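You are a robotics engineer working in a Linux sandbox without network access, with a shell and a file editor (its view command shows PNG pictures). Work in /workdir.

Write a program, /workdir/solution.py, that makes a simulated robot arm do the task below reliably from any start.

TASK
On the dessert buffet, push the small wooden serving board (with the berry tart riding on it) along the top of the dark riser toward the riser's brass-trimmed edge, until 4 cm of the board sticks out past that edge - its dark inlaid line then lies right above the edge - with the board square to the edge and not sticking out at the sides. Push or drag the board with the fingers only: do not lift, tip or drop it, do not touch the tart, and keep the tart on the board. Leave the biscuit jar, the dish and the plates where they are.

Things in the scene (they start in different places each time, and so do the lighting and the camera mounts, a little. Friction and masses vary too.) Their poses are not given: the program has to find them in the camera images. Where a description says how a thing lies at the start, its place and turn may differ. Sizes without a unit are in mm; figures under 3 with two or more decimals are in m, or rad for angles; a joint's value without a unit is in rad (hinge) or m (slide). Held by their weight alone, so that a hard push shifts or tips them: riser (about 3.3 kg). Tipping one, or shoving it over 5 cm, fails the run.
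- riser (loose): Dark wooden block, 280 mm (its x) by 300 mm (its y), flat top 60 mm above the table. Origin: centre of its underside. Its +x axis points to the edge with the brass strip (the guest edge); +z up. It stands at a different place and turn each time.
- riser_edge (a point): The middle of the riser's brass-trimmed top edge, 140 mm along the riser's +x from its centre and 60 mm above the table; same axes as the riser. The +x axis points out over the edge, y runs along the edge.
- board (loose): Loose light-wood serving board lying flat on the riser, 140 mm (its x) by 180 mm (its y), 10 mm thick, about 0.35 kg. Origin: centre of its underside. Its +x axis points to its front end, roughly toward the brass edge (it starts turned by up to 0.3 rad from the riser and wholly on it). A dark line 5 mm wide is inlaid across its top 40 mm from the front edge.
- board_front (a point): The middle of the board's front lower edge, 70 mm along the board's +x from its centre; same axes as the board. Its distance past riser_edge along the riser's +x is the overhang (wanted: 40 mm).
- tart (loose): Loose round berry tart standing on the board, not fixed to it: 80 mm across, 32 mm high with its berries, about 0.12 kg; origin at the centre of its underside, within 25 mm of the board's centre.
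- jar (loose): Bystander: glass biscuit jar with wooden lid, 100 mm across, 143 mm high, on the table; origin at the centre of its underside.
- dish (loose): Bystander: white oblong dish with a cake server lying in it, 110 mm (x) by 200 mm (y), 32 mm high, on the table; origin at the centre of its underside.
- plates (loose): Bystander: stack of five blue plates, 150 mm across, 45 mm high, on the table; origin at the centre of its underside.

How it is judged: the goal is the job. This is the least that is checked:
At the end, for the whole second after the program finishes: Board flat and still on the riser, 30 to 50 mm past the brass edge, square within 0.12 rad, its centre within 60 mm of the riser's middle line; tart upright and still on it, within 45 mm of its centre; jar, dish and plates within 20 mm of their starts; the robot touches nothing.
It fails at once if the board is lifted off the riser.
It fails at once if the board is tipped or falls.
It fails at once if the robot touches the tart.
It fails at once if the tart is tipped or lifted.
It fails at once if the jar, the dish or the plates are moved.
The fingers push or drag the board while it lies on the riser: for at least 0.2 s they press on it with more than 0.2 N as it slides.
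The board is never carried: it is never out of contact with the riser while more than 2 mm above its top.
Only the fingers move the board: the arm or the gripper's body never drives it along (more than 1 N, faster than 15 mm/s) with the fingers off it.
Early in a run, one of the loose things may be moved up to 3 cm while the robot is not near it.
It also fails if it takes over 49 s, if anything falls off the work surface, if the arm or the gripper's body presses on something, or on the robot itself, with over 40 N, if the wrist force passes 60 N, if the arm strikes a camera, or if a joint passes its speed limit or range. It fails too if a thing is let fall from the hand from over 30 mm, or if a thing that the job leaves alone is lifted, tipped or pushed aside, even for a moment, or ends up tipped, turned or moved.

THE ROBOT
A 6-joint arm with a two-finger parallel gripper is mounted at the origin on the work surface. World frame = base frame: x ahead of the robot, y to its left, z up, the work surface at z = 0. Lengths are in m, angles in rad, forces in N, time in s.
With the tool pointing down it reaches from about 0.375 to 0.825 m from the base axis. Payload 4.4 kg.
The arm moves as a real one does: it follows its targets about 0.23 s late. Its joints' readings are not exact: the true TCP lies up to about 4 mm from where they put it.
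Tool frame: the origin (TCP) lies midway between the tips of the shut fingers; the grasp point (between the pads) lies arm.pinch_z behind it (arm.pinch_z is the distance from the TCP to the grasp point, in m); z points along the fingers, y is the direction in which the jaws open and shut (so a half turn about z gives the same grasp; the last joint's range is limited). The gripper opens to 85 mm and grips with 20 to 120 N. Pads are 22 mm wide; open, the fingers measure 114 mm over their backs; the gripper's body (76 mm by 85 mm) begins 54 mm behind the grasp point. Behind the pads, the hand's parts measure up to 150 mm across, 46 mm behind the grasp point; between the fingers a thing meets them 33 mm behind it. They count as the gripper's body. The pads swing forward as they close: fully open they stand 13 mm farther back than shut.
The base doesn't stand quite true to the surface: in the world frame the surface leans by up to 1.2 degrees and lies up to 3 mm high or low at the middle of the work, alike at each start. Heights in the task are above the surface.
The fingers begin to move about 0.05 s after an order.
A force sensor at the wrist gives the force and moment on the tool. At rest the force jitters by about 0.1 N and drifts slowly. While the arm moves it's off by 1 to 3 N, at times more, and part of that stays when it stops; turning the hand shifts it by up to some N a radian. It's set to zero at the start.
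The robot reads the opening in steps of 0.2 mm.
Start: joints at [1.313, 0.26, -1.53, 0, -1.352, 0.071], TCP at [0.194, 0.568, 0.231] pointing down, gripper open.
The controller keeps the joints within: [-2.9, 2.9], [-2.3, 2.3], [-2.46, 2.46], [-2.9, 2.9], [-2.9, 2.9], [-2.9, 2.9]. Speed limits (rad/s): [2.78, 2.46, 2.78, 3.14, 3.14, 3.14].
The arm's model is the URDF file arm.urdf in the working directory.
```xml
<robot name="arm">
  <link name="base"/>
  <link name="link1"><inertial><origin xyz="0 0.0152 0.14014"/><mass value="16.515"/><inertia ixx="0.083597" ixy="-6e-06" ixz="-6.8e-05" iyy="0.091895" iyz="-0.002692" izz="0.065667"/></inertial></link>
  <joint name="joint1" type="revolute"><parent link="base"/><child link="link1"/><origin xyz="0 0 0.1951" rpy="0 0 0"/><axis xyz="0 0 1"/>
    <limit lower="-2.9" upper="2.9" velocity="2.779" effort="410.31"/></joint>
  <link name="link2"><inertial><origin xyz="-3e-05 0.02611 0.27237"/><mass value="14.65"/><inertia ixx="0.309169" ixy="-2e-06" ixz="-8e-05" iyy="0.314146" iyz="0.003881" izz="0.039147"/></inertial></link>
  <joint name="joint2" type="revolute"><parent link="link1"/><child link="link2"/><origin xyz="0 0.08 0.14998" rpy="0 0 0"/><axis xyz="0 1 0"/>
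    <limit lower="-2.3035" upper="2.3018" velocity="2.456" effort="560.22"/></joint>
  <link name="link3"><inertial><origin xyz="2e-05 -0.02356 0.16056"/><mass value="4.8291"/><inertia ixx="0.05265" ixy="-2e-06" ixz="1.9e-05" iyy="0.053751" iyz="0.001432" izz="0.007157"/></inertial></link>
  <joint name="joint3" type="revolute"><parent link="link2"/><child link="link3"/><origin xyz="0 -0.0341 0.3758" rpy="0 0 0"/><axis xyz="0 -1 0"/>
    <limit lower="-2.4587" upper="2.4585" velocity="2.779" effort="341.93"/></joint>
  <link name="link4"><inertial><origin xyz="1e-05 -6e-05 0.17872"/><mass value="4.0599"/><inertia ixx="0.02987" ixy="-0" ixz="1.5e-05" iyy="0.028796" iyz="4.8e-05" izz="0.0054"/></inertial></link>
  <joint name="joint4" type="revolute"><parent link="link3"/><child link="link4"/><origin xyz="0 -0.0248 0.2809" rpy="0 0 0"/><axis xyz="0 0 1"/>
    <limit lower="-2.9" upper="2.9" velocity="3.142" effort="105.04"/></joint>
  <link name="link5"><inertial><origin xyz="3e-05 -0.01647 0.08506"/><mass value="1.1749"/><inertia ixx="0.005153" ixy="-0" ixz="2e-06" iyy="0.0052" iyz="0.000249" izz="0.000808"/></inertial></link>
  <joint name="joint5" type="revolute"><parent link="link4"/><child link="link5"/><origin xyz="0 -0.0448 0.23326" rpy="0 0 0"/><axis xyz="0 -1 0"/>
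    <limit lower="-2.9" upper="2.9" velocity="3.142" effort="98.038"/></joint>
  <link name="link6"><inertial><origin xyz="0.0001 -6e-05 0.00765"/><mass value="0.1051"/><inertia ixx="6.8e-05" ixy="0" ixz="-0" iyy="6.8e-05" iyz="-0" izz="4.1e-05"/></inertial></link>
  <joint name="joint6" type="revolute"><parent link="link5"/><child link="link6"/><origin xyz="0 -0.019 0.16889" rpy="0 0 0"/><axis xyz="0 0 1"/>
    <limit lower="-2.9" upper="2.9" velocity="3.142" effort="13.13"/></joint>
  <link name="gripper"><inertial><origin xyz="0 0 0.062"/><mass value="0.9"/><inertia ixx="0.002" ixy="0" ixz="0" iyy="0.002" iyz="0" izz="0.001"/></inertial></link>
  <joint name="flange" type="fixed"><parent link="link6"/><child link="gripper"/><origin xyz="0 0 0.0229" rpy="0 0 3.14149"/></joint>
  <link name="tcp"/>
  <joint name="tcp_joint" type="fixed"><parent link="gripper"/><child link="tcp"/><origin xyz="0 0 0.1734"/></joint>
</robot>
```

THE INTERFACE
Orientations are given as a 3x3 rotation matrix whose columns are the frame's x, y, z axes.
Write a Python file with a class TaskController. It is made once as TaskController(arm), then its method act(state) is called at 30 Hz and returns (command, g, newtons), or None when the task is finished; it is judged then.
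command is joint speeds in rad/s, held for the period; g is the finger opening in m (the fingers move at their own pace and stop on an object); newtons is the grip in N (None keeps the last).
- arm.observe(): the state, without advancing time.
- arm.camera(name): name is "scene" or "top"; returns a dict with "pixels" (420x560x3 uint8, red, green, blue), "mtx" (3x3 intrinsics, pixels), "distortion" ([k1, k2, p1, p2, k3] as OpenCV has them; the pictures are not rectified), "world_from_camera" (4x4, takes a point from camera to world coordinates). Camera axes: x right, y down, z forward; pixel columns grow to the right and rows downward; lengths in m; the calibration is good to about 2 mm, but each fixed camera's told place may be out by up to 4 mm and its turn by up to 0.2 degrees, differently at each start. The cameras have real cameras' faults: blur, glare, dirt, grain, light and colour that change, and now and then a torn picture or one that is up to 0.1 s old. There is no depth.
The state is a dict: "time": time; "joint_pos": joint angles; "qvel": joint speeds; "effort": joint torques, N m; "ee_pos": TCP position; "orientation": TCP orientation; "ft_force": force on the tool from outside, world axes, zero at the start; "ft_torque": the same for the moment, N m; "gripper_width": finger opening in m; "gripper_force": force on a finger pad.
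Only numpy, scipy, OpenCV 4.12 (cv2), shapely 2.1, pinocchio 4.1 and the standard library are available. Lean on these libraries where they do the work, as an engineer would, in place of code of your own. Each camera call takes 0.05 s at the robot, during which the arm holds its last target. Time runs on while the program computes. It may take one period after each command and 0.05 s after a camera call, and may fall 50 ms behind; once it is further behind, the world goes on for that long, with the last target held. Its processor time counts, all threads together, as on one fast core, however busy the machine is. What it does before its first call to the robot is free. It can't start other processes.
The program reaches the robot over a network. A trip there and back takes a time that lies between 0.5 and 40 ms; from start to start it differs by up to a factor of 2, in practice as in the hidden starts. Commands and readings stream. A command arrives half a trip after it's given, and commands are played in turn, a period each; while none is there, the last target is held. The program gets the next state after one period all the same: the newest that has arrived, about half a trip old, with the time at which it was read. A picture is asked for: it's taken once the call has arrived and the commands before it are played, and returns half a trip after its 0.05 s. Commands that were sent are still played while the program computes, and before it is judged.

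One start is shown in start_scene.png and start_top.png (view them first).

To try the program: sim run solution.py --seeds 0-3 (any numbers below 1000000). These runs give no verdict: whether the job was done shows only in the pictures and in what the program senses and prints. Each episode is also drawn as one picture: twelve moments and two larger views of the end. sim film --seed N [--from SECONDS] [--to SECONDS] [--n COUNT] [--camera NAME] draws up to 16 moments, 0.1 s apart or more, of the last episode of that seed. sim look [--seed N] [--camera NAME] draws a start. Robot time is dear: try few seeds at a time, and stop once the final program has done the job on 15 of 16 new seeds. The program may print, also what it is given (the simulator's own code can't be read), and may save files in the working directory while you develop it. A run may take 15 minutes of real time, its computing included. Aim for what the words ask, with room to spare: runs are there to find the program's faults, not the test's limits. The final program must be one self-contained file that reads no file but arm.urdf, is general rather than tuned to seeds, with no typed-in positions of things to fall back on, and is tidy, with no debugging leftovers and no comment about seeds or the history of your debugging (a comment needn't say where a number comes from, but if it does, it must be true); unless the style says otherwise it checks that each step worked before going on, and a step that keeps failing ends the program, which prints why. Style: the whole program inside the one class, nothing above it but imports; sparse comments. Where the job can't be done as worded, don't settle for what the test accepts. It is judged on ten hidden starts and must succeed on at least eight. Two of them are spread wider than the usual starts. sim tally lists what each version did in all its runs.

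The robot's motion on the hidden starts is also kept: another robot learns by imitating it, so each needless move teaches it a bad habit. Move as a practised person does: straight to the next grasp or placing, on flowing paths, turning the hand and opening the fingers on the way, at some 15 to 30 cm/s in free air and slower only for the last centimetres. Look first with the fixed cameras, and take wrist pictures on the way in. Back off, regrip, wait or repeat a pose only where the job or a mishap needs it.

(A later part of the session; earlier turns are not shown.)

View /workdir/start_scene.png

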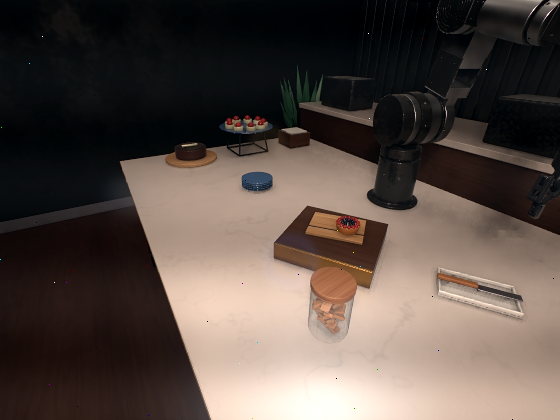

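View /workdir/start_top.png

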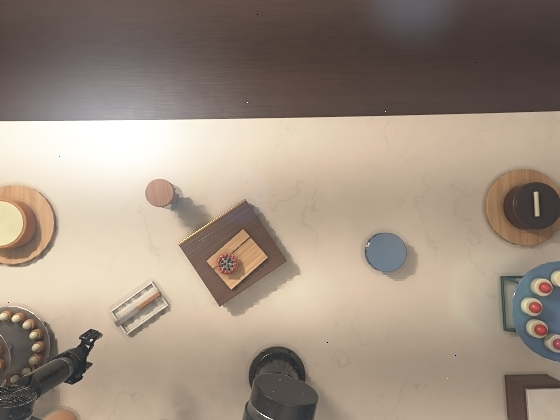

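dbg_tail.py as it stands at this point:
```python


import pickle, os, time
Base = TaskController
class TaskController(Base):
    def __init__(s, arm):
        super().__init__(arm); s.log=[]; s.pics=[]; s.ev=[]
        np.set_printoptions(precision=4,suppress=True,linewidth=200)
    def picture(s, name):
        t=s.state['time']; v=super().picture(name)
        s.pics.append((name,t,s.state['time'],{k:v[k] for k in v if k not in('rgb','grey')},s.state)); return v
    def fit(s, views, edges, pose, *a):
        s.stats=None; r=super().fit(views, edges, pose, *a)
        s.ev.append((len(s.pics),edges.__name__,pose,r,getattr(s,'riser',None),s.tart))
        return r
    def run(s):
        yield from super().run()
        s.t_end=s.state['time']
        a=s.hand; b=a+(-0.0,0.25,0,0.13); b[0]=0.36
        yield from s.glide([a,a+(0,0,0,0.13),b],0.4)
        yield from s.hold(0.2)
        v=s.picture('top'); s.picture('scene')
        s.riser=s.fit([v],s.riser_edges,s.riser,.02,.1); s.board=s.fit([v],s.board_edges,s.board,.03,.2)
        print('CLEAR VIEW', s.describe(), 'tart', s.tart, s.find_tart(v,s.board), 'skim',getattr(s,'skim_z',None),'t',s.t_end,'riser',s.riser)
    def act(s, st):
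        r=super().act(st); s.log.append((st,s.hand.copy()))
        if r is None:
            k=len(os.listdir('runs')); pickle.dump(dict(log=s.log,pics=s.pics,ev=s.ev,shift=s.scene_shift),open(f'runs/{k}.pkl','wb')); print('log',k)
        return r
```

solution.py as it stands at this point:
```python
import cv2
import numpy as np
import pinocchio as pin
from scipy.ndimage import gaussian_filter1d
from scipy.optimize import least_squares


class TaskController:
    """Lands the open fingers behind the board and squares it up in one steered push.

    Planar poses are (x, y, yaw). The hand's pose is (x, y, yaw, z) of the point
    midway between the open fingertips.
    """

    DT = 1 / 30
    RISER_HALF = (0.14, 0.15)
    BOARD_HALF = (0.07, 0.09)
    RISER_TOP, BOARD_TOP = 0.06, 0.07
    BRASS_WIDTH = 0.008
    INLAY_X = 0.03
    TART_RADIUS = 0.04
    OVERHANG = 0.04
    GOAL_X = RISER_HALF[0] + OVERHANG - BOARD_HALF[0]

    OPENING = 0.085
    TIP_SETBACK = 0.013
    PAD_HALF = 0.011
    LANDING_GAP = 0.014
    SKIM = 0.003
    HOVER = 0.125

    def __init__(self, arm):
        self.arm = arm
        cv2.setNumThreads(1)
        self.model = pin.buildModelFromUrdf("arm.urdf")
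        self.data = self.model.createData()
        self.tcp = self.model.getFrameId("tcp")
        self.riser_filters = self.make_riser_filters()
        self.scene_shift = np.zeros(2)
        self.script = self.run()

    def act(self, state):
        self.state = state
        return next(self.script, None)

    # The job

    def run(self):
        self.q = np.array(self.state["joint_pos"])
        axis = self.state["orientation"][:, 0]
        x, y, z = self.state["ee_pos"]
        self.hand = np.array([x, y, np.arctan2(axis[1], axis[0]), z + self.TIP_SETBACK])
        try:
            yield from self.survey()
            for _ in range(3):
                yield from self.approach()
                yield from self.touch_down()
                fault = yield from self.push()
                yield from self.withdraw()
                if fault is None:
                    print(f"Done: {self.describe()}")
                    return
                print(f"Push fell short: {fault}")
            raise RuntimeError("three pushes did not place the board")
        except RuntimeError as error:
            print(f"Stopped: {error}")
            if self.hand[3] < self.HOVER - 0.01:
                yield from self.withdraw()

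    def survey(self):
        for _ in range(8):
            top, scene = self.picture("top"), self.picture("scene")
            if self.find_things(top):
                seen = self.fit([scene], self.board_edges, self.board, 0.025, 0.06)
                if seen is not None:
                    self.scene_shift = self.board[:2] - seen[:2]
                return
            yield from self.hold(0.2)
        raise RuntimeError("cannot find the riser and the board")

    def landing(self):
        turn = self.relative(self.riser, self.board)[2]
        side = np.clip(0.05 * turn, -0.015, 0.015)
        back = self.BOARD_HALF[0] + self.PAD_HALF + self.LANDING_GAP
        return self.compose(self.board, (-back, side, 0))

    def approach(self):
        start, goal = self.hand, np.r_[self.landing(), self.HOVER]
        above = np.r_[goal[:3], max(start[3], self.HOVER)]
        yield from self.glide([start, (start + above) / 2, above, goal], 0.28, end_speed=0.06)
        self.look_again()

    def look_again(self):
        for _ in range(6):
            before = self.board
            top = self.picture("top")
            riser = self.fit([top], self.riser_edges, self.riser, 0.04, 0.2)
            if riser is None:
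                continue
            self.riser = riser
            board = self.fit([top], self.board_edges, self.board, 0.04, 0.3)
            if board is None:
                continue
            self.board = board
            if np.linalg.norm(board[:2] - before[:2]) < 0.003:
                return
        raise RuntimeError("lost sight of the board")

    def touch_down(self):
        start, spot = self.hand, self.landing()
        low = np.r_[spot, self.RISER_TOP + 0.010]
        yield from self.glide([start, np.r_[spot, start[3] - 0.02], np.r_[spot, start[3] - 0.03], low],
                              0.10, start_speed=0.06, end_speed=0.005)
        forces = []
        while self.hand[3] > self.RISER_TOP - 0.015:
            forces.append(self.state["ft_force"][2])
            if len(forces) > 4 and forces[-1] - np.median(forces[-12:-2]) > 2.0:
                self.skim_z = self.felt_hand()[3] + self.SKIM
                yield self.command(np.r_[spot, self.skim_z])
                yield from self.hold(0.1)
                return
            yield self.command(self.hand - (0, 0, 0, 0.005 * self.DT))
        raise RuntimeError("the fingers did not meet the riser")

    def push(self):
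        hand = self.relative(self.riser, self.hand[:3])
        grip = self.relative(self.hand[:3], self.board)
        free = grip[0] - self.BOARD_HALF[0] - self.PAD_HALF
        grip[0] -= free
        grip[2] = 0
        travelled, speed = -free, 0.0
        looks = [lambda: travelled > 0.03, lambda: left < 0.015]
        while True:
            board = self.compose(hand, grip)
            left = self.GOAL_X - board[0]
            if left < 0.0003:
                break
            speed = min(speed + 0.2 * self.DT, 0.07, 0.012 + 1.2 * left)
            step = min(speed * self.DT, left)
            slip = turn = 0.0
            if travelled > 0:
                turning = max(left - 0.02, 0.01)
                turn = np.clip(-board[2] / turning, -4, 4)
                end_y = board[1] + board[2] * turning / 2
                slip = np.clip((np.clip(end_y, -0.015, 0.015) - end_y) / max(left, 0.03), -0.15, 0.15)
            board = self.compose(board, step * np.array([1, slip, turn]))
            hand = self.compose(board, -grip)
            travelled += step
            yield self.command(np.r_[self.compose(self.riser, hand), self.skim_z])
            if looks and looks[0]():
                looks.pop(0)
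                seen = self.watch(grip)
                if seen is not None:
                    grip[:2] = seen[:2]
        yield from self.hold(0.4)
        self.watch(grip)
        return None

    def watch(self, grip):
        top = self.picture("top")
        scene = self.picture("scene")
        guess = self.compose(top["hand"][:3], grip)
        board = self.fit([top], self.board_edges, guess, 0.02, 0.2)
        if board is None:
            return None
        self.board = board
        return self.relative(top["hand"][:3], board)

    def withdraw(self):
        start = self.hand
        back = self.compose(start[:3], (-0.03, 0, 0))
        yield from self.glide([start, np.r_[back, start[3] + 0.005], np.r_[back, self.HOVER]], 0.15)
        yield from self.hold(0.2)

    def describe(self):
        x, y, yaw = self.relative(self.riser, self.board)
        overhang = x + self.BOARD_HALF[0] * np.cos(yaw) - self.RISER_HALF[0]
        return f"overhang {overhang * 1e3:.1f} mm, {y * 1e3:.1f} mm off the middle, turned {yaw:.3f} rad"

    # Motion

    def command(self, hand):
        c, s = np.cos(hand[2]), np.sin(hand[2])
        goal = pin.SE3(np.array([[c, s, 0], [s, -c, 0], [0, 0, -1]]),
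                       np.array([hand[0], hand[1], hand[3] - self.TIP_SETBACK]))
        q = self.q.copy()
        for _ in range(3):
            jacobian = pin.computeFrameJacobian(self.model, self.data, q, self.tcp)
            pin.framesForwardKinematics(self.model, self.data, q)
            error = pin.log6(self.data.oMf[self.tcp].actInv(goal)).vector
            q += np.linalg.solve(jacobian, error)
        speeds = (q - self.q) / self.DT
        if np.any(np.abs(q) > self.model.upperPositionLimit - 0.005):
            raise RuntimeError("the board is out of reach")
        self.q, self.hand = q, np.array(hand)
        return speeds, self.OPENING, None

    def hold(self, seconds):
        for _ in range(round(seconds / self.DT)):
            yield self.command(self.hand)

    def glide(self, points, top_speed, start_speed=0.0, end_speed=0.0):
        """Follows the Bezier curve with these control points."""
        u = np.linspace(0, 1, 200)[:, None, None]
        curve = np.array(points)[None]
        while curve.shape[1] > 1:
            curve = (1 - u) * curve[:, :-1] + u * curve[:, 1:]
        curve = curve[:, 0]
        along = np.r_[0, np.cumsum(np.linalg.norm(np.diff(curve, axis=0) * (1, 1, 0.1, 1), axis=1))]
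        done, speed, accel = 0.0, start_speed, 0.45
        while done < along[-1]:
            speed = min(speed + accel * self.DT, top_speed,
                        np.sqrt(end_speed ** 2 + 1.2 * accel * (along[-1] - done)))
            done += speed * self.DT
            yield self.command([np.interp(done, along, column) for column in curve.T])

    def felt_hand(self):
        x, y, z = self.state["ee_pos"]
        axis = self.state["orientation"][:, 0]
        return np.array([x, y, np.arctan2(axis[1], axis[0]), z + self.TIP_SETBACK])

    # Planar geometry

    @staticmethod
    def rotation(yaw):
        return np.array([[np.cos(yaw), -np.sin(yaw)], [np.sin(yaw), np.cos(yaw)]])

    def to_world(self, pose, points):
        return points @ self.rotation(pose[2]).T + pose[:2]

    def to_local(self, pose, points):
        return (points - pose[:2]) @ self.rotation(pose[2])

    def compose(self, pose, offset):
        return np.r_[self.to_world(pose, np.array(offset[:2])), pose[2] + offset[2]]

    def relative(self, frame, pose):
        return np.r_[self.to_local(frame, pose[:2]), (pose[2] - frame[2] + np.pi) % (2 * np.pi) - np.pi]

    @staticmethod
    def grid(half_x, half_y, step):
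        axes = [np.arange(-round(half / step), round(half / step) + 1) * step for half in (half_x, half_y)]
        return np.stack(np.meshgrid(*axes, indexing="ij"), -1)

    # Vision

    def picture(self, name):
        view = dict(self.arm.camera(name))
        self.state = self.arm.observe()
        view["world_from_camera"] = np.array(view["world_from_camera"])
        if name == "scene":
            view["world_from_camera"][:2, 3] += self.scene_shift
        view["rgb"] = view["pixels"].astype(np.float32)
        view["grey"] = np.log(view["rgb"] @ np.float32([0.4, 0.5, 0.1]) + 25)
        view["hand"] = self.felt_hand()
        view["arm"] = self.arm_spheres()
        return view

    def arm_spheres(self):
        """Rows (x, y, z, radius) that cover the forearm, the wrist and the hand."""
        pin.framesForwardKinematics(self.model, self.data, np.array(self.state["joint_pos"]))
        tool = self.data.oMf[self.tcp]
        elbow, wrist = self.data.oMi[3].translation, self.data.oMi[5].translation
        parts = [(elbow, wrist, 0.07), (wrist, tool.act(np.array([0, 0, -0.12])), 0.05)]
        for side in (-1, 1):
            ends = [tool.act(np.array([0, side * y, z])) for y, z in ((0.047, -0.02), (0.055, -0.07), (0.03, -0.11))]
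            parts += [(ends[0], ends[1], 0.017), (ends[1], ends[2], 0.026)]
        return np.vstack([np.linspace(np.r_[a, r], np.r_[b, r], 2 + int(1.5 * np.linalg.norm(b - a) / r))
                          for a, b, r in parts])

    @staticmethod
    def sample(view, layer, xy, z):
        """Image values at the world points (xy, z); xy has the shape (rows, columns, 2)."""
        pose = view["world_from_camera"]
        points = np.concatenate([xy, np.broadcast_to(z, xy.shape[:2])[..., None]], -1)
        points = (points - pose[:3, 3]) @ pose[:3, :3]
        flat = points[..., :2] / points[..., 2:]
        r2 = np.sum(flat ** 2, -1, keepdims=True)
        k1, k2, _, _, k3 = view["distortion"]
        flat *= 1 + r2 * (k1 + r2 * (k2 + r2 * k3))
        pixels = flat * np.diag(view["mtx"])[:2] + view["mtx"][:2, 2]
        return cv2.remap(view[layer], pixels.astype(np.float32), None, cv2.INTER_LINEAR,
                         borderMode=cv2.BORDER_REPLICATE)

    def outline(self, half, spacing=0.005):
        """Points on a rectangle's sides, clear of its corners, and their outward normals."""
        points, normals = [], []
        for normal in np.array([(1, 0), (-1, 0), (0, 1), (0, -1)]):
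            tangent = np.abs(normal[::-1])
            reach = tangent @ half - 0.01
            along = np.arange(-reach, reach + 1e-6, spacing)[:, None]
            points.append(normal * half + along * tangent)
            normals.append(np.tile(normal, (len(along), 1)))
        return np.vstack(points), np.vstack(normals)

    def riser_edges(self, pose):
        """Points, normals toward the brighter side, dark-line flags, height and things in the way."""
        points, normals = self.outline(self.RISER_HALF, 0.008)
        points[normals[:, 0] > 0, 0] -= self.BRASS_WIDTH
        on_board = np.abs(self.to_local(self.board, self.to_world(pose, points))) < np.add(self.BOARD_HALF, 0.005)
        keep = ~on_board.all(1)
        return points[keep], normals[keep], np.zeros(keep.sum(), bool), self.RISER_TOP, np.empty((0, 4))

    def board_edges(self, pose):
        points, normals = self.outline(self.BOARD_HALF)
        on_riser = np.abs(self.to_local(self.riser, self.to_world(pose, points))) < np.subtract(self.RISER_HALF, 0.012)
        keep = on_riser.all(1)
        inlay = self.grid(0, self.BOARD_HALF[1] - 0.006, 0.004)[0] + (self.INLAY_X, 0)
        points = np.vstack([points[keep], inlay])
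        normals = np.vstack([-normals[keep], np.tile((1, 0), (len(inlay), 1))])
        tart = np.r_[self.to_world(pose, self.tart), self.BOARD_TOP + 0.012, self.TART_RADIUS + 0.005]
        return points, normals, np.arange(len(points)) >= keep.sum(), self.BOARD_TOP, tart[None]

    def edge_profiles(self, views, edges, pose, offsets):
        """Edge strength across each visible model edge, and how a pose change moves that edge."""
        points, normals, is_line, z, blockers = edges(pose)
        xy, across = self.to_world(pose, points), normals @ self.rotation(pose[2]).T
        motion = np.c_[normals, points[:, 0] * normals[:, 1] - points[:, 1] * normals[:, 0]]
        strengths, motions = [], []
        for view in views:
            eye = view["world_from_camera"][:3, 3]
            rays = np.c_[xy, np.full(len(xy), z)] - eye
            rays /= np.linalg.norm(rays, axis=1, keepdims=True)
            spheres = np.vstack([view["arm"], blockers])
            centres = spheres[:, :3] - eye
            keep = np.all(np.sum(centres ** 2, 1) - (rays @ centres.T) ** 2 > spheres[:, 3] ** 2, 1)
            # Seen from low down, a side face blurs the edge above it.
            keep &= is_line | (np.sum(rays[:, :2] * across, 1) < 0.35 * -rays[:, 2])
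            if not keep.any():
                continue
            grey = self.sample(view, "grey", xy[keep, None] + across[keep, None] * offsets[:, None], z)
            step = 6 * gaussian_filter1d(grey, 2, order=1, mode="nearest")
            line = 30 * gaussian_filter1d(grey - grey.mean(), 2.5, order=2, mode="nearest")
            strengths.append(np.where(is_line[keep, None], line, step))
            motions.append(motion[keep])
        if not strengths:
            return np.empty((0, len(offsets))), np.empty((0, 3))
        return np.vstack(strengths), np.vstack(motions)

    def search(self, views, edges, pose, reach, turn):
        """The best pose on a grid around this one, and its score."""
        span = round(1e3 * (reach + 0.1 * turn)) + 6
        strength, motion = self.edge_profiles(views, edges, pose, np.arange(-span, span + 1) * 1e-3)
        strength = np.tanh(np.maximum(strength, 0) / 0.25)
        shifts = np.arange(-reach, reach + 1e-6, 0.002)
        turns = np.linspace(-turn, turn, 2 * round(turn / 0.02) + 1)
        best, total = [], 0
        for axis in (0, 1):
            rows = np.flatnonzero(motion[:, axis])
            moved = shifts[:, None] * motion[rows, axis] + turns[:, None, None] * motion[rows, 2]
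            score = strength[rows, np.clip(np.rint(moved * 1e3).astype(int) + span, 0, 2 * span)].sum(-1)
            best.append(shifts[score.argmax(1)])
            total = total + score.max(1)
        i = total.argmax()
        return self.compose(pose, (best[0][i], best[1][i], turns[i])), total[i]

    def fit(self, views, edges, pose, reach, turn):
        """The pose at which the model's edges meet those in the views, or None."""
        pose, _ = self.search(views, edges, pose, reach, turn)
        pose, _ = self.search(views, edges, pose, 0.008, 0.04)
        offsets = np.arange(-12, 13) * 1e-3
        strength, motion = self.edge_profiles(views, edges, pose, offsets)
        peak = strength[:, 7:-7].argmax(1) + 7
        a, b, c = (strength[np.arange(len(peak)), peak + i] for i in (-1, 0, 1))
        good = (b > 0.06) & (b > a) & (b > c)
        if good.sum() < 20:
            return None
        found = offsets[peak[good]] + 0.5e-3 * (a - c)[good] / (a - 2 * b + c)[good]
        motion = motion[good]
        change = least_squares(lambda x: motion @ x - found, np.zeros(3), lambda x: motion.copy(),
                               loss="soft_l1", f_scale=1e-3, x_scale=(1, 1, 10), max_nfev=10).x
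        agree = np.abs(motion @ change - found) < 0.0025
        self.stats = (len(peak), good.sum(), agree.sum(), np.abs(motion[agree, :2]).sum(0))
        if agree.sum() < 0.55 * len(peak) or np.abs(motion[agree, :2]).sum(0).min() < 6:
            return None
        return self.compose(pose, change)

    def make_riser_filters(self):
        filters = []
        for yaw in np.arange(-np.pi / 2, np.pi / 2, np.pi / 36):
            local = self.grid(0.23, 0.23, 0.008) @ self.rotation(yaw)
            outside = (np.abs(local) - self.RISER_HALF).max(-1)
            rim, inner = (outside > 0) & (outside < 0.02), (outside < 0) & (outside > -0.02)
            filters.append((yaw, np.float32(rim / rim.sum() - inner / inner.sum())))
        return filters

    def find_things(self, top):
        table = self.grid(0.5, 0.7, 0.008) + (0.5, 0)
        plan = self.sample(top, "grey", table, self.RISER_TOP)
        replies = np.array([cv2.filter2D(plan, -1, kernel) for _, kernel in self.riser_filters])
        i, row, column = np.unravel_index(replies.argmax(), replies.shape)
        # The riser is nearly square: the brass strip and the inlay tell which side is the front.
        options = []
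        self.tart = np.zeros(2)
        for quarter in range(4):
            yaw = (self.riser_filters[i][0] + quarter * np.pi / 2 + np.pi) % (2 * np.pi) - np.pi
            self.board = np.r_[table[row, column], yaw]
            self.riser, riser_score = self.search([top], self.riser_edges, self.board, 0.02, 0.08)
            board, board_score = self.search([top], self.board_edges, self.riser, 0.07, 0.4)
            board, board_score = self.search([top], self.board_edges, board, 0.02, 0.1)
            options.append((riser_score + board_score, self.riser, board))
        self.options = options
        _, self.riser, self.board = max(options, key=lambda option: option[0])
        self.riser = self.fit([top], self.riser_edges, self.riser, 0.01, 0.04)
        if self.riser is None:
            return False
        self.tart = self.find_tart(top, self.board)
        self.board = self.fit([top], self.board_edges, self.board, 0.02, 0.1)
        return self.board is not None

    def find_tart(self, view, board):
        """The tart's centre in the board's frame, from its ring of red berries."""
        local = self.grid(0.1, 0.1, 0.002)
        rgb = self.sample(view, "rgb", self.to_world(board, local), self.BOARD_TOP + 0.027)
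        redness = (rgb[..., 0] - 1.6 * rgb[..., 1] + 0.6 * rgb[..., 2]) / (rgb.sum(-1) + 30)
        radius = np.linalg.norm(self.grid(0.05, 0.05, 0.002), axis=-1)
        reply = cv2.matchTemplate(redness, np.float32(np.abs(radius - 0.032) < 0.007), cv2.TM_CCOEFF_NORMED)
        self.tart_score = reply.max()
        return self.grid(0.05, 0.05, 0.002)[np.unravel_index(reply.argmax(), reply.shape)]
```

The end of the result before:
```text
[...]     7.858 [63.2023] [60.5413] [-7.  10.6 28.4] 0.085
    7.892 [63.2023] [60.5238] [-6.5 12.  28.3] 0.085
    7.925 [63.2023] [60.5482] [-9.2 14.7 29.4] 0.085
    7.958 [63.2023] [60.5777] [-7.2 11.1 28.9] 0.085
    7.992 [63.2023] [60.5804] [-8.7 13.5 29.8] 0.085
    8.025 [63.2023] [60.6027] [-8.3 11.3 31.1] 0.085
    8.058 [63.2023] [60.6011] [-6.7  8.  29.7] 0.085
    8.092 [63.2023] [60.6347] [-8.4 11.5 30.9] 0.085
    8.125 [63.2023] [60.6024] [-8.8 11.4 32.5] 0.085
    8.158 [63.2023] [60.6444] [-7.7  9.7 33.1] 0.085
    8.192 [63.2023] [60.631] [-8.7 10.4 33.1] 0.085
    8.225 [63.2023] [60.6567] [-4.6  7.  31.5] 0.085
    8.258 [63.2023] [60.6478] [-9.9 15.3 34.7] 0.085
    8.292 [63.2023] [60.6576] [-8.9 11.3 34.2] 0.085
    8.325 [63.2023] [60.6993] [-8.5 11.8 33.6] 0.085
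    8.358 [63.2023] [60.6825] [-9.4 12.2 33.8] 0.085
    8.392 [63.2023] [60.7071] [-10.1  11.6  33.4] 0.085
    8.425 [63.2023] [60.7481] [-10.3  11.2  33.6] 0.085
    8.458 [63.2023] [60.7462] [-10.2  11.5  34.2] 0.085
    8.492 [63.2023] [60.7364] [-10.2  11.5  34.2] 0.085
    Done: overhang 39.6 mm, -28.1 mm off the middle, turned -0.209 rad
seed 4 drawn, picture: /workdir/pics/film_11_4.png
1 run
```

```bash
cd /workdir; cat > ident.py <<'E'
import numpy as np
class TaskController:
    def __init__(s,arm): s.arm=arm; s.g=s.run()
    def act(s,st): s.st=st; return next(s.g,None)
    def run(s):
        for name,seq in [('spike',[.35]),('-spike',[-.35]),('slow',[.035]*10),('-slow',[-.035]*10),('3',[.35]*3),('cam',[-.2]*8+[None]+[-.2]*8),('small',[.1]),('small',[.1])]:
            q0=s.st['joint_pos'].copy(); tr=[]; tot=0; t0=s.st['time']
            for v in seq+[0]*24:
                if v is None: s.arm.camera('top'); tr.append('cam%.3f'%(s.arm.observe()['time']-s.st['time'])); continue
                tot+=v/30
                yield np.array([0,-v,v,0,0,v]),.085,None
                tr.append('%.1f'%((s.st['joint_pos']-q0)[2]*1e3))
            print(name,'cmd %.1f'%(tot*1e3),((s.st['joint_pos']-q0)*1e3).round(1),' '.join(tr))
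E
sim run ident.py --seeds 4-4
```

```text
seed 4: ran (9.18 s)
  peaks (forces smoothed over 0.04 s; joint_speed as a share of its limit): {'wrist_N': 1.38, 'joint_speed': 0.08}
  printed:
    spike cmd 11.7 [ -0.  -13.2  11.9  -0.1  -0.   11.6] -0.0 -0.0 0.0 0.0 0.0 0.4 1.4 3.0 4.7 6.5 8.3 9.7 10.8 11.4 11.8 11.9 11.8 11.8 11.8 11.9 11.8 11.9 11.9 11.8 11.9
    -spike cmd -11.7 [  0.1  13.5 -10.6   0.1   0.  -11.4] -0.1 -0.0 -0.1 -0.1 0.0 -0.0 -0.0 -0.1 -0.3 -1.2 -2.4 -4.0 -5.6 -7.2 -8.4 -9.4 -10.1 -10.5 -10.6 -10.6 -10.6 -10.6 -10.6 -10.6 -10.6
    slow cmd 11.7 [ -0.1 -13.7  10.2   0.   -0.   11.4] -0.0 -0.1 -0.1 -0.0 -0.1 0.0 -0.0 -0.1 -0.0 -0.0 -0.0 -0.1 -0.0 0.0 0.6 1.7 3.2 4.7 6.3 7.7 8.7 9.5 9.9 10.2 10.2 10.2 10.2 10.2 10.2 10.2 10.2 10.2 10.1 10.2
    -slow cmd -11.7 [  0.   14.2 -10.1  -0.   -0.  -11.5] 0.0 -0.0 0.0 -0.0 0.0 0.1 -0.0 0.0 0.0 0.1 -0.0 0.0 -0.0 -0.1 -0.7 -1.7 -3.2 -4.7 -6.3 -7.6 -8.8 -9.5 -10.0 -10.2 -10.2 -10.2 -10.2 -10.2 -10.2 -10.2 -10.1 -10.2 -10.2 -10.1
    3 cmd 35.0 [  0.  -38.8  33.9   0.   -0.   34.8] -0.2 -0.1 -0.1 -0.1 -0.1 0.7 3.0 6.8 11.8 17.3 22.4 26.9 30.2 32.4 33.6 33.9 33.8 33.8 33.8 33.8 33.9 33.9 33.8 33.9 33.9 33.8 33.9
    cam cmd -106.7 [ 0.000e+00  1.104e+02 -1.055e+02  1.000e-01  1.000e-01 -1.065e+02] -0.1 -0.1 -0.1 -0.1 -0.1 -0.2 -1.5 -4.3 cam0.050 -19.2 -26.9 -34.7 -42.0 -48.6 -54.6 -60.2 -65.6 -71.0 -76.7 -82.6 -88.2 -93.5 -97.9 -101.3 -103.5 -104.9 -105.4 -105.5 -105.5 -105.5 -105.4 -105.4 -105.4 -105.5 -105.5 -105.5 -105.5 -105.5 -105.5 -105.5 -105.5
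    small cmd 3.3 [-0.1 -4.9 -0.  -0.1 -0.   3. ] -0.0 0.1 0.0 -0.1 0.0 -0.0 -0.0 0.0 0.0 -0.0 0.1 -0.0 0.0 0.0 -0.0 -0.0 0.0 0.0 -0.0 -0.0 0.0 0.0 0.0 -0.1 -0.0
    small cmd 3.3 [ 0.  -3.4  5.5  0.   0.   3.6] 0.0 -0.0 0.0 -0.0 0.0 -0.0 0.1 0.6 1.3 2.2 3.1 3.9 4.6 5.1 5.3 5.5 5.5 5.5 5.5 5.5 5.5 5.5 5.5 5.5 5.5
seed 4 drawn, picture: /workdir/pics/film_12_4.png
1 run
```

```bash
cd /workdir; cat > t3.py <<'E'

Base=TaskController
class TaskController(Base):
    def run(s):
        np.set_printoptions(precision=1,suppress=True,linewidth=200)
        s.q=np.array(s.state['joint_pos']); s.hand=s.felt_hand(); s.H=[]; s.on=False
        a=np.array([0.40,0.1,-0.5,0.2])
        yield from s.glide([s.hand,a+(0,0,0,.03),a],0.35)
        s.on=True
        for i in range(25): yield s.command(s.hand-(0,0,0,.005/30))
        yield s.command(s.hand+(0,0,0,.0045))
        yield from s.hold(.4)
        yield from s.glide([s.hand,s.hand+(.13,-.07,.2,0)],0.06)
        yield from s.hold(.6)
    def act(s,st):
        r=super().act(st); s.H.append((s.q,s.hand))
        if s.on and len(s.H)%3==0:
            q,h=s.H[-10]
            print(round(st['time'],2),h*1e3,(s.felt_hand()-h)*1e3,(st['joint_pos']-q)*1e3,st['ft_force'],st['effort'][1:3])
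        return r
E
cat solution.py t3.py > ident.py; sim run ident.py --seeds 4-4
```

```text
seed 4: ran (8.27 s)
  peaks (forces smoothed over 0.04 s; joint_speed as a share of its limit): {'wrist_N': 0.62, 'joint_speed': 0.25}
  printed:
    2.57 [ 397.9  104.8 -482.   205.9] [ 0.7 -0.1 -0.9  0.6] [-1.  -3.6 -1.9  0.1  3.1 -0.1] [ 0.4  2.  -0.6] [2.2 5.9]
    2.67 [ 399.6  100.8 -496.9  202.5] [-0.6  1.   4.1 -0.7] [ 2.7  0.2 -1.2  0.   0.8 -1.4] [0.6 1.9 0.2] [-18.6   9.5]
    2.77 [ 400.  100. -500.  200.] [-0.9  0.9  3.6 -0.5] [ 2.8  1.  -0.1  0.1 -1.3 -0.9] [0.4 2.2 0.1] [-11.9  10.6]
    2.87 [ 400.   100.  -500.   199.5] [-0.4  0.7  2.3 -0.3] [ 2.   0.7  0.   0.  -0.3 -0.4] [ 0.7  2.3 -0.2] [-6.2  8.7]
    2.97 [ 400.  100. -500.  199.] [0.1 0.7 1.5 0.1] [ 1.5  0.2  0.4  0.1  0.2 -0.1] [0.6 2.9 0.1] [-4.9  7.6]
    3.07 [ 400.   100.  -500.   198.5] [0.3 0.5 1.  0.3] [ 0.9 -0.3  0.4  0.1  0.4 -0.1] [ 0.7  2.2 -0.2] [-1.7  7.9]
    3.17 [ 400.  100. -500.  198.] [0.3 0.4 0.5 0.5] [ 0.5 -0.8  0.2  0.1  0.4 -0.1] [0.8 2.2 0.4] [2.9 8.3]
    3.27 [ 400.   100.  -500.   197.5] [0.4 0.3 0.3 0.6] [ 0.3 -1.3  0.2  0.1  0.5  0. ] [ 0.9  2.3 -0. ] [9.4 8.3]
    3.37 [ 400.  100. -500.  197.] [0.5 0.3 0.2 0.9] [ 0.2 -1.8  0.2  0.1  0.5 -0. ] [1.  2.5 0.2] [17.3  8.2]
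    3.47 [ 400.   100.  -500.   196.5] [ 0.6  0.3 -0.   1.2] [ 0.  -2.3  0.6  0.1 -0.2  0. ] [ 0.9  2.2 -0. ] [ 6.5 18. ]
    3.57 [ 400.  100. -500.  196.] [ 0.5  0.2 -0.   1.7] [ 0.  -2.8  1.1  0.1 -1.3  0. ] [0.9 2.3 0.2] [-2.3 29.3]
    3.67 [ 400.   100.  -500.   200.3] [ 0.5  0.2 -0.1 -2.6] [-0.   1.4 -4.2  0.1  8.2  0. ] [ 1.1  2.4 -0.1] [-8.3 39.3]
    3.77 [ 400.   100.  -500.   200.3] [-0.8 -0.3  0.  -2.6] [ 0.   1.4 -4.2  0.1  4.4 -0. ] [0.6 2.4 0.1] [-14.1  48.5]
    3.87 [ 400.   100.  -500.   200.3] [-1.3 -0.5 -0.1 -2.6] [-0.1  1.4 -4.2  0.1  2.8 -0. ] [0.6 2.4 0.1] [-16.2  59.4]
    3.97 [ 400.   100.  -500.   200.3] [-1.1 -0.9 -1.3 -2.3] [-1.3  1.4 -3.4  0.1  2.  -0. ] [ 0.2  1.9 -0.7] [21.5 75.6]
    4.07 [ 400.4   99.8 -499.3  200.3] [ 1.9 -1.6  3.9  0.1] [-5.4  2.4  2.3  0.   1.8 -9.3] [-0.1  2.8 -1.1] [62.9 74.5]
    4.17 [ 404.4   97.7 -493.3  200.3] [ 3.2 -1.5  4.4  2.1] [ -6.    1.6   5.6  -0.    0.2 -10.4] [0.2 0.7 0.4] [58.6 65.6]
    4.27 [ 409.6   94.8 -485.2  200.3] [ 2.7 -1.6  3.3  1.7] [-5.6  3.6  6.6 -0.  -1.7 -8.9] [ 0.5  2.2 -1.2] [29.3 62.5]
    4.37 [ 414.8   92.  -477.2  200.3] [ 1.5 -1.9  2.8  0.1] [-5.5  7.1  6.4  0.1 -3.5 -8.4] [ 0.5  2.7 -0.8] [ 5.6 64.6]
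    4.47 [ 420.1   89.2 -469.1  200.3] [ 0.5 -2.1  3.  -0.8] [-5.2  8.7  5.9  0.1 -4.6 -8.2] [-0.1  2.4 -0.6] [ 0.2 66.5]
    4.57 [ 425.3   86.4 -461.1  200.3] [ 1.4 -1.8  3.1 -0.6] [-4.9  8.   5.8  0.  -2.2 -8. ] [ 0.4  3.6 -0.8] [ 8.2 66.2]
    4.67 [ 430.5   83.6 -453.   200.3] [ 2.1 -1.5  3.4  0.3] [-4.6  6.2  6.2  0.1 -1.4 -8. ] [ 1.1  2.8 -0.4] [17.5 65.2]
    4.77 [ 435.8   80.7 -445.   200.3] [ 2.6 -1.3  3.5  0.9] [-4.4  5.   6.4  0.1 -0.7 -8. ] [1.2 1.3 0.8] [20.3 65. ]
    4.87 [ 441.    77.9 -436.9  200.3] [ 2.7 -1.2  3.7  0.9] [-4.3  4.9  6.4  0.  -0.4 -8. ] [1.3 3.4 1.3] [16.9 65.3]
    4.97 [ 446.2   75.1 -428.9  200.3] [ 2.7 -1.2  3.7  0.6] [-4.2  5.4  6.3  0.1 -0.2 -7.9] [-0.2  2.6 -0.2] [11.5 65.7]
    5.07 [ 451.5   72.3 -420.8  200.3] [ 2.6 -1.2  3.7  0.4] [-4.1  5.9  6.3  0.  -0.1 -7.8] [ 0.3  3.4 -0.8] [ 8.1 65.8]
    5.17 [ 456.7   69.5 -412.7  200.3] [ 2.7 -1.2  3.7  0.3] [-4.   6.1  6.4  0.1 -0.  -7.7] [ 0.8  2.7 -0.5] [ 7.3 65.6]
    5.27 [ 461.9   66.6 -404.7  200.3] [ 2.7 -1.2  3.8  0.4] [-3.9  5.9  6.5  0.1  0.  -7.7] [1.1 1.9 0.1] [ 8.1 65.6]
    5.37 [ 467.2   63.8 -396.6  200.3] [ 2.8 -1.2  3.7  0.6] [-3.9  5.7  6.6  0.1 -0.  -7.6] [-0.8  2.6 -0.1] [ 8.2 65.6]
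    5.47 [ 472.4   61.  -388.6  200.3] [ 2.8 -1.1  3.8  0.6] [-3.7  5.5  6.7  0.1 -0.1 -7.5] [-0.1  1.8 -0.5] [ 7.5 65.6]
    5.57 [ 477.7   58.2 -380.5  200.3] [ 2.8 -1.2  3.7  0.6] [-3.7  5.6  6.7  0.1 -0.1 -7.5] [0.9 2.8 0.6] [ 5.9 65.7]
    5.67 [ 482.9   55.4 -372.5  200.3] [ 2.9 -1.2  3.8  0.6] [-3.7  5.6  6.8  0.  -0.1 -7.4] [0.7 1.7 0.4] [ 4.4 65.8]
    5.77 [ 488.1   52.5 -364.4  200.3] [ 2.9 -1.2  3.8  0.5] [-3.6  5.7  6.9  0.1 -0.1 -7.4] [0.5 1.7 0.5] [ 3.1 65.8]
    5.87 [ 493.4   49.7 -356.4  200.3] [ 2.9 -1.2  3.8  0.5] [-3.5  5.7  6.9  0.   0.1 -7.3] [ 0.1  1.6 -0.3] [ 2.4 65.9]
    5.97 [ 498.6   46.9 -348.3  200.3] [ 3.1 -1.2  3.8  0.5] [-3.4  5.7  7.   0.1  0.3 -7.3] [ 0.7  1.6 -0.8] [ 1.7 66. ]
    6.07 [ 503.8   44.1 -340.3  200.3] [ 3.2 -1.1  3.8  0.6] [-3.4  5.6  7.1  0.1  0.8 -7.2] [ 0.8  2.3 -0.3] [ 0.8 66.1]
    6.17 [ 509.1   41.3 -332.2  200.3] [ 3.4 -1.1  3.7  0.6] [-3.3  5.7  7.1  0.1  1.3 -7.1] [ 0.3  2.2 -0.8] [-0.3 66. ]
    6.27 [ 514.3   38.5 -324.2  200.3] [ 3.7 -1.1  3.9  0.6] [-3.2  5.7  7.2  0.   2.  -7.1] [-0.1  1.8 -0.2] [-1.4 66.2]
    6.37 [ 519.5   35.6 -316.1  200.3] [ 4.  -1.   3.4  0.5] [-3.1  5.6  7.1  0.1  2.8 -6.5] [ 0.   2.2 -0.1] [-9.9 62.7]
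    6.47 [ 524.8   32.8 -308.   200.3] [ 3.4 -0.5  1.3  0.3] [-1.8  4.   5.   0.1  3.7 -3.2] [ 0.2  1.3 -0.7] [-32.5  54. ]
    6.57 [ 528.9   30.6 -301.7  200.3] [ 1.8  0.4 -1.8 -0.2] [0.2 0.9 0.7 0.  4.3 2. ] [ 1.1  2.4 -0.1] [-43.2  52.4]
    6.67 [ 530.    30.  -300.   200.3] [ 0.3  0.4 -1.5 -0.3] [ 0.7 -0.1 -0.8  0.1  2.   2.1] [0.4 1.9 0.1] [-31.8  58.8]
    6.77 [ 530.    30.  -300.   200.3] [ 0.1  0.3 -0.3 -0.3] [ 0.5 -0.1 -0.7  0.1  1.3  0.8] [ 0.5  2.1 -0.1] [-34.5  62.4]
    6.87 [ 530.    30.  -300.   200.3] [-0.2  0.3  0.2 -0.3] [ 0.5 -0.1 -0.8  0.1  0.8  0.3] [0.5 2.1 0.1] [-36.5  65. ]
    6.97 [ 530.    30.  -300.   200.3] [-0.2  0.2  0.2 -0.3] [ 0.3 -0.1 -0.7  0.1  0.5  0.1] [0.7 2.  0. ] [-38.   67.6]
seed 4 drawn, picture: /workdir/pics/film_13_4.png
1 run
```

```bash
cd /workdir; python - <<'E'
s=open('solution.py').read()
a=s.index("        forces = []"); b=s.index("    def push(self)")
s=s[:a]+'''        forces = [self.state["ft_force"]] * 3
        while forces[-1][2] - np.median(forces[-12:-2], 0)[2] < 2.5:
            if self.hand[3] < self.RISER_TOP - 0.012:
                raise RuntimeError("the fingers did not meet the riser")
            yield self.command(self.hand - (0, 0, 0, 0.005 * self.DT))
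            forces.append(self.state["ft_force"])
        self.free_force = np.median(forces[-12:-2], 0)
        self.felt_top = self.felt_hand()[3]
        # Friction in the joints keeps the fingers pressed down unless the target rises well clear.
        for tick in range(45):
            yield self.command(np.r_[spot, self.felt_top + 0.006 + 0.0003 * max(tick - 12, 0)])
            if tick > 4 and self.load()[2] < 3:
                return
        raise RuntimeError("the fingers did not come free of the riser")

    def load(self):
        return self.state["ft_force"] - self.free_force

'''+s[b:]
s=s.replace("""        travelled, speed = -free, 0.0
""","""        travelled, speed = -free, 0.0
        self.skim_z = self.felt_top + self.SKIM
""")
open('solution.py','w').write(s)
s=open('dbg_tail.py').read()
s=s.replace("""        s.riser=s.fit([v],s.riser_edges,s.riser,.02,.1); s.board=s.fit([v],s.board_edges,s.board,.03,.2)
        print('CLEAR VIEW', s.describe(), 'tart', s.tart, s.find_tart(v,s.board), 'skim',getattr(s,'skim_z',None),'t',s.t_end,'riser',s.riser)""",
"""        r0=s.riser
        try:
            s.riser=s.fit([v],s.riser_edges,s.riser,.02,.1); s.board=s.fit([v],s.board_edges,s.board,.03,.2)
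            print('CLEAR VIEW', s.describe(), 'tart', s.tart, s.find_tart(v,s.board), 'top',getattr(s,'felt_top',None),'t',s.t_end,'riser',s.riser,s.riser-r0)
        except Exception as e: print(e)""")
open('dbg_tail.py','w').write(s)
E
cat solution.py dbg_tail.py > dbg.py; sim run dbg.py --seeds 4-4
cat > lg.py <<'E'
import pickle,sys,numpy as np
np.set_printoptions(precision=1,suppress=True,linewidth=200)
d=pickle.load(open(f'runs/{sys.argv[1]}.pkl','rb'))
for st,h in d['log'][::int(sys.argv[4])]:
    if float(sys.argv[2])<st['time']<float(sys.argv[3]): print('%.2f'%st['time'],h*1e3,(st['ee_pos']+(0,0,.013))*1e3,st['ft_force'])
for p in d['pics']: print(p[:3])
E
python lg.py 0 5 11 2
```

```text
seed 4: ran (14.67 s, 0.11 s of it while the program computed)
  peaks (forces smoothed over 0.04 s; joint_speed as a share of its limit): {'wrist_N': 19.77, 'joint_speed': 0.22}
  printed:
    Done: overhang 42.2 mm, -15.0 mm off the middle, turned -0.006 rad
    CLEAR VIEW overhang 41.9 mm, -15.0 mm off the middle, turned -0.003 rad tart [ 0.004 -0.012] [ 0.004 -0.012] top 0.06020233074244223 t 11.1 riser [ 0.5177  0.0062 -0.5899] [ 0.0001 -0.     -0.0016]
    log 0
seed 4 drawn, picture: /workdir/pics/film_14_4.png
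1 run
5.06 [ 427.1   71.2 -787.5   63.7] [427.6  71.4  65.5] [ 1.1  2.7 -0.2]
5.12 [ 427.1   71.2 -787.5   63.3] [427.6  71.4  65.1] [ 1.2  2.6 -0.2]
5.19 [ 427.1   71.2 -787.5   63. ] [427.6  71.4  64.8] [ 1.   2.5 -0.1]
5.26 [ 427.1   71.2 -787.5   62.7] [427.5  71.4  64.4] [ 1.3  2.2 -0. ]
5.33 [ 427.1   71.2 -787.5   62.3] [427.6  71.4  64. ] [1.1 2.4 0.1]
5.39 [ 427.1   71.2 -787.5   62. ] [427.5  71.4  63.7] [0.8 2.4 0.1]
5.46 [ 427.1   71.2 -787.5   61.7] [427.5  71.4  63.3] [ 1.1  2.3 -0.1]
5.53 [ 427.1   71.2 -787.5   61.3] [427.5  71.4  63. ] [ 1.2  2.4 -0.2]
5.59 [ 427.1   71.2 -787.5   61. ] [427.6  71.4  62.7] [1.4 2.6 0.1]
5.66 [ 427.1   71.2 -787.5   60.7] [427.6  71.4  62.4] [ 1.1  2.7 -0. ]
5.72 [ 427.1   71.2 -787.5   60.3] [427.5  71.4  62. ] [1.2 2.3 0.3]
5.79 [ 427.1   71.2 -787.5   60. ] [427.6  71.4  61.7] [1.1 2.4 0.3]
5.86 [ 427.1   71.2 -787.5   59.7] [427.6  71.4  61.4] [ 0.9  2.3 -0.1]
5.92 [ 427.1   71.2 -787.5   59.3] [427.6  71.4  61.1] [ 1.   2.2 -0.1]
5.99 [ 427.1   71.2 -787.5   59. ] [427.5  71.4  60.7] [1.1 2.2 0.1]
6.06 [ 427.1   71.2 -787.5   58.7] [427.5  71.4  60.3] [ 1.3  2.6 -0.2]
6.12 [ 427.1   71.2 -787.5   66.2] [427.6  71.4  60.1] [-1.4  3.  12.3]
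6.19 [ 427.1   71.2 -787.5   66.2] [427.6  71.4  60. ] [-2.4  3.5 19.6]
6.26 [ 427.1   71.2 -787.5   66.2] [427.7  71.4  60. ] [-2.3  3.5 19.7]
6.33 [ 427.1   71.2 -787.5   66.2] [427.7  71.4  60.1] [-3.3  2.6 10. ]
6.39 [ 427.5   70.8 -787.5   63.2] [427.2  71.3  60.5] [1.5 2.1 0.1]
6.46 [ 428.6   69.6 -787.5   63.2] [426.4  71.   61.1] [ 0.6  2.1 -0.4]
6.53 [ 430.4   67.9 -787.5   63.2] [426.4  71.   61.6] [ 1.3  2.5 -0.1]
6.59 [ 432.7   65.6 -787.5   63.2] [426.5  70.6  61.7] [ 0.8  2.6 -0.1]
6.66 [ 435.7   62.6 -787.5   63.2] [426.6  69.6  61.8] [0.9 2.2 0.2]
6.72 [ 438.8   59.  -783.1   63.2] [426.9  68.   61.9] [ 0.3  3.1 -0.4]
6.79 [ 441.7   55.2 -774.3   63.2] [429.1  66.2  63. ] [ 0.2  2.9 -1.2]
6.86 [ 444.6   51.3 -765.5   63.2] [433.2  64.1  64.5] [0.7 3.  0. ]
6.92 [ 447.6   47.6 -756.7   63.2] [437.5  61.3  65.4] [2.1 3.6 1. ]
6.99 [ 450.6   43.8 -748.    63.2] [441.   58.   65.3] [2.3 3.6 2.4]
7.06 [ 453.6   40.1 -739.2   63.2] [443.7  54.3  64.5] [-0.   3.1  2. ]
7.12 [ 456.7   36.4 -730.5   63.2] [445.8  50.4  63.4] [0.3 3.  0.5]
7.29 [ 459.9   32.8 -722.6   63.2] [452.2  41.2  62.5] [ 1.2  2.6 -0.4]
7.36 [ 463.    29.3 -714.8   63.2] [454.7  38.8  62.8] [ 0.8  2.6 -0.8]
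7.42 [ 466.3   25.7 -707.    63.2] [456.5  36.8  63.1] [ 0.2  3.5 -1.1]
7.49 [ 469.5   22.2 -699.2   63.2] [458.6  34.6  63.6] [-0.5  3.  -0.4]
7.56 [ 472.8   18.8 -691.3   63.2] [461.3  31.9  64.1] [ 0.3  3.2 -0.4]
7.62 [ 476.1   15.3 -683.5   63.2] [464.7  28.7  64.5] [ 0.2  3.6 -0.4]
7.69 [ 479.4   11.9 -675.7   63.2] [468.1  25.2  64.6] [0.4 3.7 1.2]
7.76 [ 482.8    8.5 -667.9   63.2] [471.3  21.7  64.3] [0.2 2.8 2. ]
7.83 [ 486.2    5.1 -660.1   63.2] [474.4  18.2  63.9] [-0.   3.   1.5]
7.89 [ 489.6    1.8 -652.3   63.2] [477.4  14.6  63.4] [0.7 3.9 1.8]
7.96 [ 493.    -1.6 -644.5   63.2] [480.5  11.2  63.2] [-0.8  4.8  1.8]
8.03 [ 496.5   -4.8 -636.7   63.2] [483.7   7.8  63.2] [-0.6  3.6  1.6]
8.09 [ 499.9   -8.1 -629.    63.2] [487.2   4.5  63.3] [-0.2  1.8 -1.9]
8.16 [ 503.2  -11.  -621.9   63.2] [490.7   1.2  63.5] [ 0.6  1.3 -0.7]
8.22 [ 506.1  -13.7 -615.4   63.2] [494.3  -2.1  63.7] [ 0.6  2.6 -0.7]
8.29 [ 508.9  -16.2 -609.3   63.2] [497.7  -5.3  63.7] [ 0.4  3.3 -0.5]
8.36 [ 511.5  -18.4 -603.7   63.2] [501.1  -8.4  63.8] [-0.7  4.1  1.3]
8.43 [ 513.9  -20.5 -599.3   63.2] [504.2 -11.2  63.7] [-1.8  3.3  1.3]
8.49 [ 516.1  -22.3 -596.4   63.2] [507.1 -13.9  63.6] [-1.3  3.9  1.5]
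8.56 [ 518.2  -23.8 -594.4   63.2] [509.8 -16.3  63.6] [-1.5  3.2  1.2]
8.62 [ 520.2  -25.3 -593.    63.2] [512.2 -18.5  63.5] [-0.9  2.7  1.4]
8.69 [ 522.   -26.6 -592.    63.2] [514.7 -20.5  63.6] [0.2 3.2 0.1]
8.76 [ 523.7  -27.8 -591.3   63.2] [516.8 -22.2  63.6] [ 0.1  3.4 -1.1]
8.82 [ 525.2  -28.8 -590.8   63.2] [518.9 -23.8  63.7] [ 0.2  3.3 -1. ]
9.00 [ 526.5  -29.7 -590.4   63.2] [523.5 -27.1  63.7] [-0.2  3.   1.3]
9.07 [ 527.7  -30.5 -590.1   63.2] [524.4 -27.7  63.6] [-0.6  3.4  1.9]
9.13 [ 528.8  -31.2 -589.9   63.2] [525.  -28.3  63.6] [-0.3  2.9  1.4]
9.20 [ 529.8  -31.9 -589.7   63.2] [525.9 -28.9  63.8] [-0.5  3.2 -0.5]
9.27 [ 530.7  -32.6 -589.5   63.2] [527.1 -29.7  64. ] [ 0.4  2.6 -0.9]
9.33 [ 531.6  -33.1 -589.4   63.2] [528.4 -30.5  64.1] [ 0.1  2.9 -0.6]
9.40 [ 532.4  -33.7 -589.3   63.2] [529.6 -31.2  64.1] [-0.5  3.2  0.2]
9.47 [ 533.1  -34.2 -589.2   63.2] [530.6 -31.9  63.9] [-0.3  3.4  1.8]
9.53 [ 533.5  -34.4 -589.2   63.2] [531.5 -32.6  63.8] [-0.5  3.2  2.1]
9.60 [ 533.5  -34.4 -589.2   63.2] [532.2 -33.2  63.6] [-0.6  3.3  1.8]
9.67 [ 533.5  -34.4 -589.2   63.2] [532.9 -33.7  63.6] [-0.3  3.2  2.2]
9.73 [ 533.5  -34.4 -589.2   63.2] [533.4 -34.   63.5] [-0.5  3.   2. ]
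9.80 [ 533.5  -34.4 -589.2   63.2] [533.6 -34.2  63.5] [-0.4  2.9  1.4]
9.87 [ 533.5  -34.4 -589.2   63.2] [533.8 -34.3  63.6] [-0.1  2.8 -0.1]
9.93 [ 533.1  -34.1 -589.2   63.3] [533.8 -34.3  63.6] [ 0.2  3.  -0.3]
10.10 [ 531.   -32.8 -589.2   63.8] [533.8 -34.3  63.5] [ 0.3  3.  -0.4]
10.17 [ 527.5  -30.4 -589.2   65.3] [533.8 -34.4  63.6] [ 0.3  3.2 -0.4]
10.23 [ 522.9  -27.3 -589.2   68.6] [533.8 -34.7  63.6] [ 0.4  3.4 -0.7]
10.30 [ 518.   -24.  -589.2   74.7] [533.9 -34.7  63.8] [ 0.   2.9 -1.4]
10.37 [ 513.9  -21.3 -589.2   83.4] [533.  -34.3  64.7] [ 1.4  2.  -1. ]
10.43 [ 511.4  -19.6 -589.2   92.6] [528.6 -32.3  66.4] [ 1.   2.8 -0.5]
10.50 [ 509.9  -18.7 -589.2  101. ] [522.3 -29.1  70.1] [-0.5  1.6 -1.6]
10.57 [ 509.2  -18.2 -589.2  108.2] [516.6 -25.7  76.8] [ 0.6  1.7 -1.2]
10.63 [ 508.8  -17.9 -589.2  114.2] [513.6 -22.8  86.5] [-1.   1.6 -1. ]
10.70 [ 508.6  -17.8 -589.2  119. ] [513.1 -20.6  97.5] [ 0.9  1.6 -0.3]
10.77 [ 508.5  -17.7 -589.2  122.5] [512.9 -19.3 106.9] [ 1.4  1.2 -0. ]
10.83 [ 508.5  -17.7 -589.2  124.6] [511.4 -18.7 113.1] [ 1.3  2.  -0.1]
10.90 [ 508.5  -17.7 -589.2  125. ] [509.1 -18.5 116.5] [0.1 2.3 0.4]
10.97 [ 508.5  -17.7 -589.2  125. ] [506.7 -18.5 117.8] [1.1 2.4 0.5]
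('top', 0.0, 0.05)
('scene', 0.05, 0.1)
('top', 3.075, 3.125)
('top', 7.1583, 7.2083)
('scene', 7.2083, 7.2583)
('top', 8.825, 8.8833)
('scene', 8.8833, 8.9333)
('top', 9.9333, 9.9833)
('scene', 9.9833, 10.0333)
('top', 13.2667, 13.3167)
('scene', 13.3167, 13.3667)
```

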